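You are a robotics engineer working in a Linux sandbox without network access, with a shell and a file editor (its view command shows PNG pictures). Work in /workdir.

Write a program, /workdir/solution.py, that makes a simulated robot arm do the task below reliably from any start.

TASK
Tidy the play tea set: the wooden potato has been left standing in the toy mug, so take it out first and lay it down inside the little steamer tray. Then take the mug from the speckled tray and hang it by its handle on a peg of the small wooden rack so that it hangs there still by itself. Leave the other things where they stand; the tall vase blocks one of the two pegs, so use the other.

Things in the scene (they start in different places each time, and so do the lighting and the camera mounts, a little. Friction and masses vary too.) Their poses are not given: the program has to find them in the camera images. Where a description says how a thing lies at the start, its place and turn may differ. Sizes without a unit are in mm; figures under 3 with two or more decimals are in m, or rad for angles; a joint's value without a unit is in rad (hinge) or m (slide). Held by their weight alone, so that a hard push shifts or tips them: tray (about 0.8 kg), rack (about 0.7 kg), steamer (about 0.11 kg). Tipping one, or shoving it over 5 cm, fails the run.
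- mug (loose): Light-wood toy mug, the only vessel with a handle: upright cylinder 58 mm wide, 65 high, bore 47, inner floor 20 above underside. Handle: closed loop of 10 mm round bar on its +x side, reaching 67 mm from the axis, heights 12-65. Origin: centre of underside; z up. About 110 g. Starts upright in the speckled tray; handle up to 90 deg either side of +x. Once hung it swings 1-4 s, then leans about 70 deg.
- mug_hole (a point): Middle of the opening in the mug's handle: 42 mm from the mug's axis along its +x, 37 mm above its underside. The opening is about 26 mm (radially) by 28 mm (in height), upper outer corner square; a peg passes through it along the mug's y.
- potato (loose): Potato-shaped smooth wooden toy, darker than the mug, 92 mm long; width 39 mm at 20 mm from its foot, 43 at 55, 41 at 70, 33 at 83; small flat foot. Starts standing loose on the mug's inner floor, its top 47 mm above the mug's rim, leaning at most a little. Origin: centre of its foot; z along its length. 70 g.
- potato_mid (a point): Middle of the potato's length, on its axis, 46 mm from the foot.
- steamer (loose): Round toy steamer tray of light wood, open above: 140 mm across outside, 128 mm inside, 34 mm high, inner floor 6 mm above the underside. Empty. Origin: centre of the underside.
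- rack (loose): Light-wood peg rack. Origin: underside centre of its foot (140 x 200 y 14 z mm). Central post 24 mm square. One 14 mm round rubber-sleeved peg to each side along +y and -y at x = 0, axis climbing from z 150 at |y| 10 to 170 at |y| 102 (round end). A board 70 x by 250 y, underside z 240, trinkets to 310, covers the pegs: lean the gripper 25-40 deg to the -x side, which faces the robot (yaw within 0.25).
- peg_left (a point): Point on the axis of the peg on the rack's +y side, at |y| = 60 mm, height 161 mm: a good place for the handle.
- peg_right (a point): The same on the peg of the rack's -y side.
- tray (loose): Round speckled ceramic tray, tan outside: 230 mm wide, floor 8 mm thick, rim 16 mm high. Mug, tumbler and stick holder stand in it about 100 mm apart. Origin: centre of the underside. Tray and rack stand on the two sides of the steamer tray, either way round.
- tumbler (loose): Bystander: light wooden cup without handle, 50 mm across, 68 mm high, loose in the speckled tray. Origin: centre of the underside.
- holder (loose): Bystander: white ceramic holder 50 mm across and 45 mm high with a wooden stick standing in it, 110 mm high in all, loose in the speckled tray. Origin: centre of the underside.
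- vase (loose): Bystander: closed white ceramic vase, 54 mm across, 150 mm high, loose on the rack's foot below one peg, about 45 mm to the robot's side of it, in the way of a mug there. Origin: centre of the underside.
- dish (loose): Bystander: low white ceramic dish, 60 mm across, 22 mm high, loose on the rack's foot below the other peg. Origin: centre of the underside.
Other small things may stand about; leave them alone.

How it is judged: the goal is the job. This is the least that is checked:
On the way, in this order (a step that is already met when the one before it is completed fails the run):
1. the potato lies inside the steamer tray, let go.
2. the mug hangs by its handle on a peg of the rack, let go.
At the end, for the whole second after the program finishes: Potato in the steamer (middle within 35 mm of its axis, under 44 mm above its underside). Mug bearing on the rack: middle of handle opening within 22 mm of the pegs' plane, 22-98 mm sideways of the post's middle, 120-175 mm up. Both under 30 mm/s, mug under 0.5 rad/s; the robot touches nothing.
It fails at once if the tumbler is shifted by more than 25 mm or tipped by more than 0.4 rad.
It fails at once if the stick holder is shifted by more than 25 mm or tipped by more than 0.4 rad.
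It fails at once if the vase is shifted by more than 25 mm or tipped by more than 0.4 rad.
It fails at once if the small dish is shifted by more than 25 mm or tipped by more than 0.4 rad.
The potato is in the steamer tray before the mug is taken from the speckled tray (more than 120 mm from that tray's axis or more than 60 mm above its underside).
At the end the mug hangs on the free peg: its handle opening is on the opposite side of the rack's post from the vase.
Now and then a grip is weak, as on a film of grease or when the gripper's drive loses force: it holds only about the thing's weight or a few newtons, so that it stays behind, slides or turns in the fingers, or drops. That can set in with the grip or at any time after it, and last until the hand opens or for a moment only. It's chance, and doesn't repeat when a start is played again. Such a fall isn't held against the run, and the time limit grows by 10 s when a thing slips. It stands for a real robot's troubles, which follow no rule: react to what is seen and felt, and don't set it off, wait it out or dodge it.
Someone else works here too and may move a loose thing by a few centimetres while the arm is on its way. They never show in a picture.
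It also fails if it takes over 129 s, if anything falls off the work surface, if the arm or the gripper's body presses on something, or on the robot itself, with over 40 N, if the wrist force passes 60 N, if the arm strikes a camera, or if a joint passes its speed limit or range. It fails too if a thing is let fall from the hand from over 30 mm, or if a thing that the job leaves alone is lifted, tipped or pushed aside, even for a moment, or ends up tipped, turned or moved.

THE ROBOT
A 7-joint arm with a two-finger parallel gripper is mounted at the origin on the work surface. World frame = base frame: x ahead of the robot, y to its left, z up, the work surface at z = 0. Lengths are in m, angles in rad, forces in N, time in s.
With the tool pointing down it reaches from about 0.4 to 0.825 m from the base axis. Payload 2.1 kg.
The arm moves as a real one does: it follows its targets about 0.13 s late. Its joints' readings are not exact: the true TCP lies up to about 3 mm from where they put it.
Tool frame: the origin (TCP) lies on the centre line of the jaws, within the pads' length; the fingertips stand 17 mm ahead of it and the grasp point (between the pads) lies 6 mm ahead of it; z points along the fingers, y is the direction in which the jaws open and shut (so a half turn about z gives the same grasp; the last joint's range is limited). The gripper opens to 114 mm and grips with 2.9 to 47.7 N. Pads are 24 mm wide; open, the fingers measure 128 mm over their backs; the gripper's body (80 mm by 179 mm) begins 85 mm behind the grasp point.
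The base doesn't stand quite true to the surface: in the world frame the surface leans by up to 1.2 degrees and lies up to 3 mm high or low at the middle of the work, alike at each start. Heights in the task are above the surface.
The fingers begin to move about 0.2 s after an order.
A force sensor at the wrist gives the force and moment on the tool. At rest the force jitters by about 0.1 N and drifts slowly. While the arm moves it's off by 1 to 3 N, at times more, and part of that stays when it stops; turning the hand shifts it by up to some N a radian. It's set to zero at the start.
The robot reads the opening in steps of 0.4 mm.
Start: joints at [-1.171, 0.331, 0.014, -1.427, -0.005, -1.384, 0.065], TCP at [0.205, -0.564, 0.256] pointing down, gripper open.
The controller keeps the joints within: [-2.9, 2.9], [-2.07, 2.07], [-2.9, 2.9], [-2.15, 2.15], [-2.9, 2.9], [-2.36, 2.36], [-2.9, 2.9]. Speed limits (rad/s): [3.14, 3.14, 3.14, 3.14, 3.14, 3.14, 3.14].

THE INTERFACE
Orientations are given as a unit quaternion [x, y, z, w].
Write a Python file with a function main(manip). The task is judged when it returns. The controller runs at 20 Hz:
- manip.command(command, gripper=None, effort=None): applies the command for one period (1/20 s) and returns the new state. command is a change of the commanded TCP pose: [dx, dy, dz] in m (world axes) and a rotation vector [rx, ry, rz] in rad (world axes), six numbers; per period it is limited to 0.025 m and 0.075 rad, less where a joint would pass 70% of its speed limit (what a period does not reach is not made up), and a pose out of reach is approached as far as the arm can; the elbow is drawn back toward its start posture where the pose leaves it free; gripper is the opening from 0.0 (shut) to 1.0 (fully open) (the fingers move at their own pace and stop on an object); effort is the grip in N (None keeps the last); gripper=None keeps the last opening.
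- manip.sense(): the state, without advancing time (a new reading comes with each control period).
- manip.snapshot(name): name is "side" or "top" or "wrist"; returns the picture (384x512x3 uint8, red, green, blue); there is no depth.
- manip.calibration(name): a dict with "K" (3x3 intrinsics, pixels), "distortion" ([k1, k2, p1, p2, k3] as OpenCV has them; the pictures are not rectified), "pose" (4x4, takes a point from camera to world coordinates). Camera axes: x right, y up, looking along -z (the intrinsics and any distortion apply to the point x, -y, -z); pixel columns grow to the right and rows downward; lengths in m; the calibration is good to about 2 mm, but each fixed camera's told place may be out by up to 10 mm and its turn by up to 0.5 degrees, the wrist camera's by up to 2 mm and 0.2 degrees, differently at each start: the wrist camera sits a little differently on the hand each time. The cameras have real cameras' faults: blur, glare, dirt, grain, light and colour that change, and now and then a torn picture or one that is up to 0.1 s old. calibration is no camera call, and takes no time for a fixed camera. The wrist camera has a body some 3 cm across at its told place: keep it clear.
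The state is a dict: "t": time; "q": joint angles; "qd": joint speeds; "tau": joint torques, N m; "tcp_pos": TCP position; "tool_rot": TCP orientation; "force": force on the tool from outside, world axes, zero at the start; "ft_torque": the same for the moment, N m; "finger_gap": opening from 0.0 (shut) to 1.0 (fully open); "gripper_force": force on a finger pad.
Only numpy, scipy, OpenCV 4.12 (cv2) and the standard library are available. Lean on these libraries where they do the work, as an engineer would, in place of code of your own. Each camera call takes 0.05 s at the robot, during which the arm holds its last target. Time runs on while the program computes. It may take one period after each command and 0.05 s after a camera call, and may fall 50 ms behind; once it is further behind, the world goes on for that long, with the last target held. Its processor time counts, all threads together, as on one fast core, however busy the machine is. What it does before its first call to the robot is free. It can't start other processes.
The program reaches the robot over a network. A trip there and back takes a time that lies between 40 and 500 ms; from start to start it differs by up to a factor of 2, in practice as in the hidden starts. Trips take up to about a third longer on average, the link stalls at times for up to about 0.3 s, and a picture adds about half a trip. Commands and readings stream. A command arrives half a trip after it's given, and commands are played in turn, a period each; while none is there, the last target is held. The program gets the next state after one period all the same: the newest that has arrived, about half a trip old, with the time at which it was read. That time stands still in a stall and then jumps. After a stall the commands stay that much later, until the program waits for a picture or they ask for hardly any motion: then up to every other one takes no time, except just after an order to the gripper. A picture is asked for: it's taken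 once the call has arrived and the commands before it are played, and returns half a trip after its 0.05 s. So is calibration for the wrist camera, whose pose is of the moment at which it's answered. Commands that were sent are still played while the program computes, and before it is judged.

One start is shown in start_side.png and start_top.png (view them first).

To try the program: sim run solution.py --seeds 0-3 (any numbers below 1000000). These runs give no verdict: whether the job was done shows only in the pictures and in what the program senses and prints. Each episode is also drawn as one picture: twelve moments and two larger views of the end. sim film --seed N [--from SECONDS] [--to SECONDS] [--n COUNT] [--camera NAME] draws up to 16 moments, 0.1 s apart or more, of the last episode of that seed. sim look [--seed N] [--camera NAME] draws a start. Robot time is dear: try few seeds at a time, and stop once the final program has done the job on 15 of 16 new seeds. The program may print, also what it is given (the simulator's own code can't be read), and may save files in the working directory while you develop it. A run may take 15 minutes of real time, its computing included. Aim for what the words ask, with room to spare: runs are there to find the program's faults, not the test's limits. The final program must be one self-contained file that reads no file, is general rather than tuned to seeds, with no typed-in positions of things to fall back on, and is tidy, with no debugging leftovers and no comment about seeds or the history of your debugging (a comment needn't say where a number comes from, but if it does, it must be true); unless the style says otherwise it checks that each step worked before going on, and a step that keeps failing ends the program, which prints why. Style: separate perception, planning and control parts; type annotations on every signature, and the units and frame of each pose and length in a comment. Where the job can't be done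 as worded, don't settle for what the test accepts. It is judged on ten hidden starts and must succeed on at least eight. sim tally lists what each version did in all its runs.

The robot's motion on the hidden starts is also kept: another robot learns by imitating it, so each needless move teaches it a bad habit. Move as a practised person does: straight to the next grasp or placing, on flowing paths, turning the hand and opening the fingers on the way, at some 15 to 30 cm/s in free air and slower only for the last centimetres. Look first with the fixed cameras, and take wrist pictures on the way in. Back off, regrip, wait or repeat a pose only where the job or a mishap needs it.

View /workdir/start_side.png

View /workdir/start_top.png

```bash
cd /workdir; ls -la; sim --help; sim run --help; sim film --help; sim look --help; nproc; python3 -V
```

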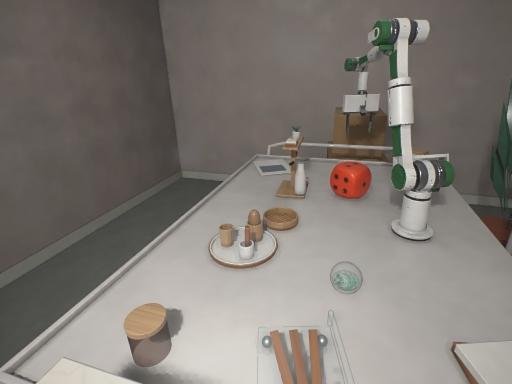

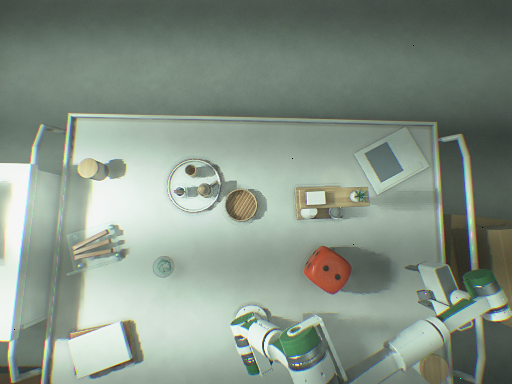

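```text
total 460
drwxr-xr-x  3 agent agent   4096 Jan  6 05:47 .
drwxr-xr-x 23 root  root    4096 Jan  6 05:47 ..
drwxr-xr-x  2 agent agent   4096 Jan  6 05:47 pics
-rw-r--r--  1 agent agent 191011 Jan  1  1970 start_side.png
-rw-r--r--  1 agent agent 263326 Jan  1  1970 start_top.png
usage: sim [-h] {run,look,film,tally} ...

positional arguments:
  {run,look,film,tally}

options:
  -h, --help            show this help message and exit
usage: sim run [-h] [--seeds SEEDS] [--film] program

positional arguments:
  program

options:
  -h, --help     show this help message and exit
  --seeds SEEDS
  --film
usage: sim film [-h] [--seed SEED] [--from START] [--to STOP] [--n N]
                [--camera CAMERA]

options:
  -h, --help       show this help message and exit
  --seed SEED
  --from START
  --to STOP
  --n N
  --camera CAMERA
usage: sim look [-h] [--seed SEED] [--camera CAMERA]

options:
  -h, --help       show this help message and exit
  --seed SEED
  --camera CAMERA
4
Python 3.13.15
```

```bash
cd /workdir; for s in 0 1 2; do sim look --seed $s; done; sim look --seed 0 --camera wrist; ls pics; python3 -c "import cv2,scipy,numpy;print(cv2.__version__,scipy.__version__,numpy.__version__)"; pip list 2>/dev/null
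```

```text
picture: /workdir/pics/look_1.png
picture: /workdir/pics/look_2.png
picture: /workdir/pics/look_3.png
picture: /workdir/pics/look_4.png
look_1.png
look_2.png
look_3.png
look_4.png
4.12.0 1.16.1 2.3.5
```

View /workdir/pics/look_1.png

View /workdir/pics/look_2.png

View /workdir/pics/look_3.png

View /workdir/pics/look_4.png

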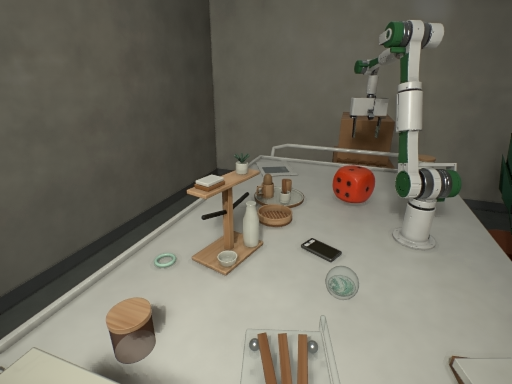

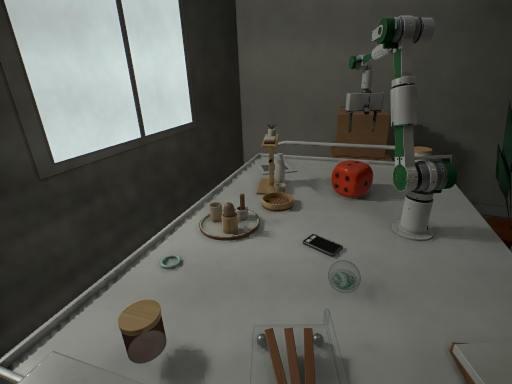

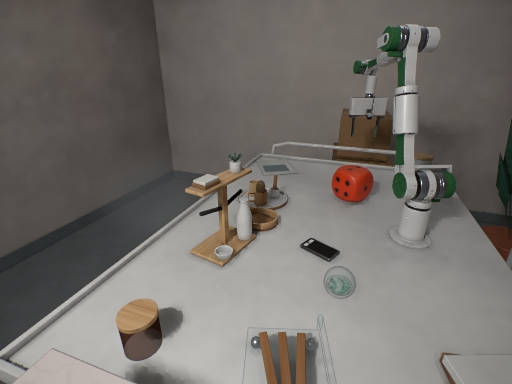

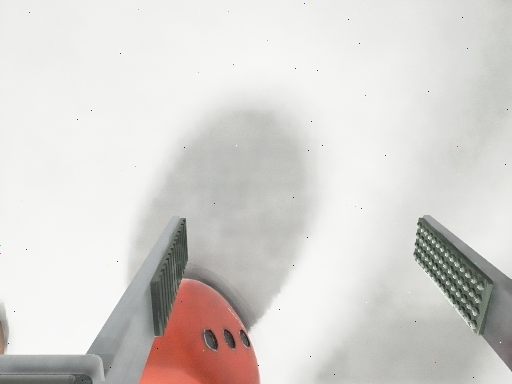

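```bash
mkdir -p /workdir/dev/data; cd /workdir; cat > dev/probe0.py <<'E'
import numpy as np, cv2, pickle, time, os
def main(manip):
    np.set_printoptions(precision=4,suppress=True,linewidth=150)
    s=manip.sense(); print(s)
    out={'s':s}
    for n in ('top','side','wrist'):
        c=manip.calibration(n); im=manip.snapshot(n); out[n]=(c,im); print(n,c,manip.sense()['t'])
    k=len(os.listdir('/workdir/dev/data'))
    pickle.dump(out,open(f'/workdir/dev/data/p0_{k}.pkl','wb'))
E
time sim run dev/probe0.py --seeds 0-1; ls dev/data pics; sim tally
```

```text
seed 0: ran (3.31 s)
  peaks (forces smoothed over 0.04 s; joint_speed as a share of its limit): {'wrist_N': 0.01, 'joint_speed': 0.0}
  printed:
    {'t': 0.0, 'q': array([-1.1701,  0.3306,  0.0173, -1.4315, -0.0045, -1.381 ,  0.0667]), 'qd': array([-0.0015, -0.0016, -0.0026, -0.    ,  0.0012,  0.0046,  0.0003]), 'tau': array([  0.0216, -23.5465,  -0.8942,  10.1116,  -0.6027,   0.0075,   0.0082]), 'tcp_pos': array([ 0.207 , -0.5625,  0.2535]), 'tool_rot': array([ 0.8198, -0.5727, -0.0003, -0.0009]), 'force': array([0., 0., 0.]), 'ft_torque': array([-0.0015, -0.001 , -0.0023]), 'gripper_force': 0.0, 'finger_gap': 1.0014091949973578}
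    top {'K': array([[293.08 ,   0.   , 257.484],
           [  0.   , 293.168, 186.324],
           [  0.   ,   0.   ,   1.   ]]), 'distortion': array([-0.0326,  0.0369, -0.0002, -0.0002, -0.0128]), 'pose': array([[-0.0102,  0.9914, -0.1301,  0.4271],
           [-0.9999, -0.0117, -0.0105, -0.0275],
           [-0.0119,  0.13  ,  0.9914,  1.2471],
           [ 0.    ,  0.    ,  0.    ,  1.    ]])} 0.3833
    side {'K': array([[281.7333,   0.    , 262.7373],
           [  0.    , 281.7333, 185.8093],
           [  0.    ,   0.    ,   1.    ]]), 'distortion': array([0., 0., 0., 0., 0.]), 'pose': array([[-0.9449,  0.1412, -0.2952,  0.2363],
           [-0.3266, -0.3527,  0.8769,  0.9951],
           [ 0.0197,  0.925 ,  0.3794,  0.5415],
           [ 0.    ,  0.    ,  0.    ,  1.    ]])} 0.9167
    wrist {'K': array([[389.408,   0.   , 253.036],
           [  0.   , 389.408, 173.66 ],
           [  0.   ,   0.   ,   1.   ]]), 'distortion': array([0., 0., 0., 0., 0.]), 'pose': array([[-0.9389,  0.3306,  0.0958,  0.2586],
           [-0.3442, -0.9004, -0.2661, -0.6325],
           [-0.0017, -0.2828,  0.9592,  0.4153],
           [ 0.    ,  0.    ,  0.    ,  1.    ]])} 1.8167
seed 1: ran (3.08 s)
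  peaks (forces smoothed over 0.04 s; joint_speed as a share of its limit): {'wrist_N': 0.01, 'joint_speed': 0.0}
  printed:
    {'t': 0.0, 'q': array([-1.1701,  0.3306,  0.0172, -1.4315, -0.0045, -1.381 ,  0.0667]), 'qd': array([-0.0011, -0.0004,  0.0033,  0.0026,  0.0016,  0.0022,  0.0012]), 'tau': array([  0.0228, -23.5376,  -0.8899,  10.1223,  -0.5947,   0.011 ,   0.0081]), 'tcp_pos': array([ 0.207 , -0.5625,  0.2535]), 'tool_rot': array([ 0.8198, -0.5727, -0.0003, -0.0009]), 'force': array([0., 0., 0.]), 'ft_torque': array([ 0.0022, -0.0051,  0.0015]), 'gripper_force': 0.0, 'finger_gap': 1.0014091949973578}
    top {'K': array([[293.08 ,   0.   , 257.484],
           [  0.   , 293.168, 186.324],
           [  0.   ,   0.   ,   1.   ]]), 'distortion': array([-0.0326,  0.0369, -0.0002, -0.0002, -0.0128]), 'pose': array([[-0.0199,  0.99  , -0.1394,  0.4047],
           [-0.9996, -0.0225, -0.0168, -0.0157],
           [-0.0198,  0.139 ,  0.9901,  1.2653],
           [ 0.    ,  0.    ,  0.    ,  1.    ]])} 0.3167
    side {'K': array([[281.7333,   0.    , 262.7373],
           [  0.    , 281.7333, 185.8093],
           [  0.    ,   0.    ,   1.    ]]), 'distortion': array([0., 0., 0., 0., 0.]), 'pose': array([[-0.9518,  0.1014, -0.2896,  0.236 ],
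           [-0.3063, -0.3724,  0.8761,  1.0088],
           [-0.0191,  0.9225,  0.3855,  0.5566],
           [ 0.    ,  0.    ,  0.    ,  1.    ]])} 0.8333
    wrist {'K': array([[389.408,   0.   , 253.036],
           [  0.   , 389.408, 173.66 ],
           [  0.   ,   0.   ,   1.   ]]), 'distortion': array([0., 0., 0., 0., 0.]), 'pose': array([[-0.9389,  0.3306,  0.0958,  0.2586],
           [-0.3442, -0.9004, -0.2661, -0.6325],
           [-0.0017, -0.2828,  0.9592,  0.4153],
           [ 0.    ,  0.    ,  0.    ,  1.    ]])} 1.6333
2 run
dev/data:
p0_0.pkl
p0_1.pkl

pics:
look_1.png
look_2.png
look_3.png
look_4.png
version 1, dev/probe0.py: 2 runs, on seeds 0-1; peak wrist force 0 N, highest fall 0 mm, largest shift of a thing to be left alone 0 mm
The program as it stands hasn't run.

real	0m6.371s
user	0m0.039s
sys	0m0.008s
```

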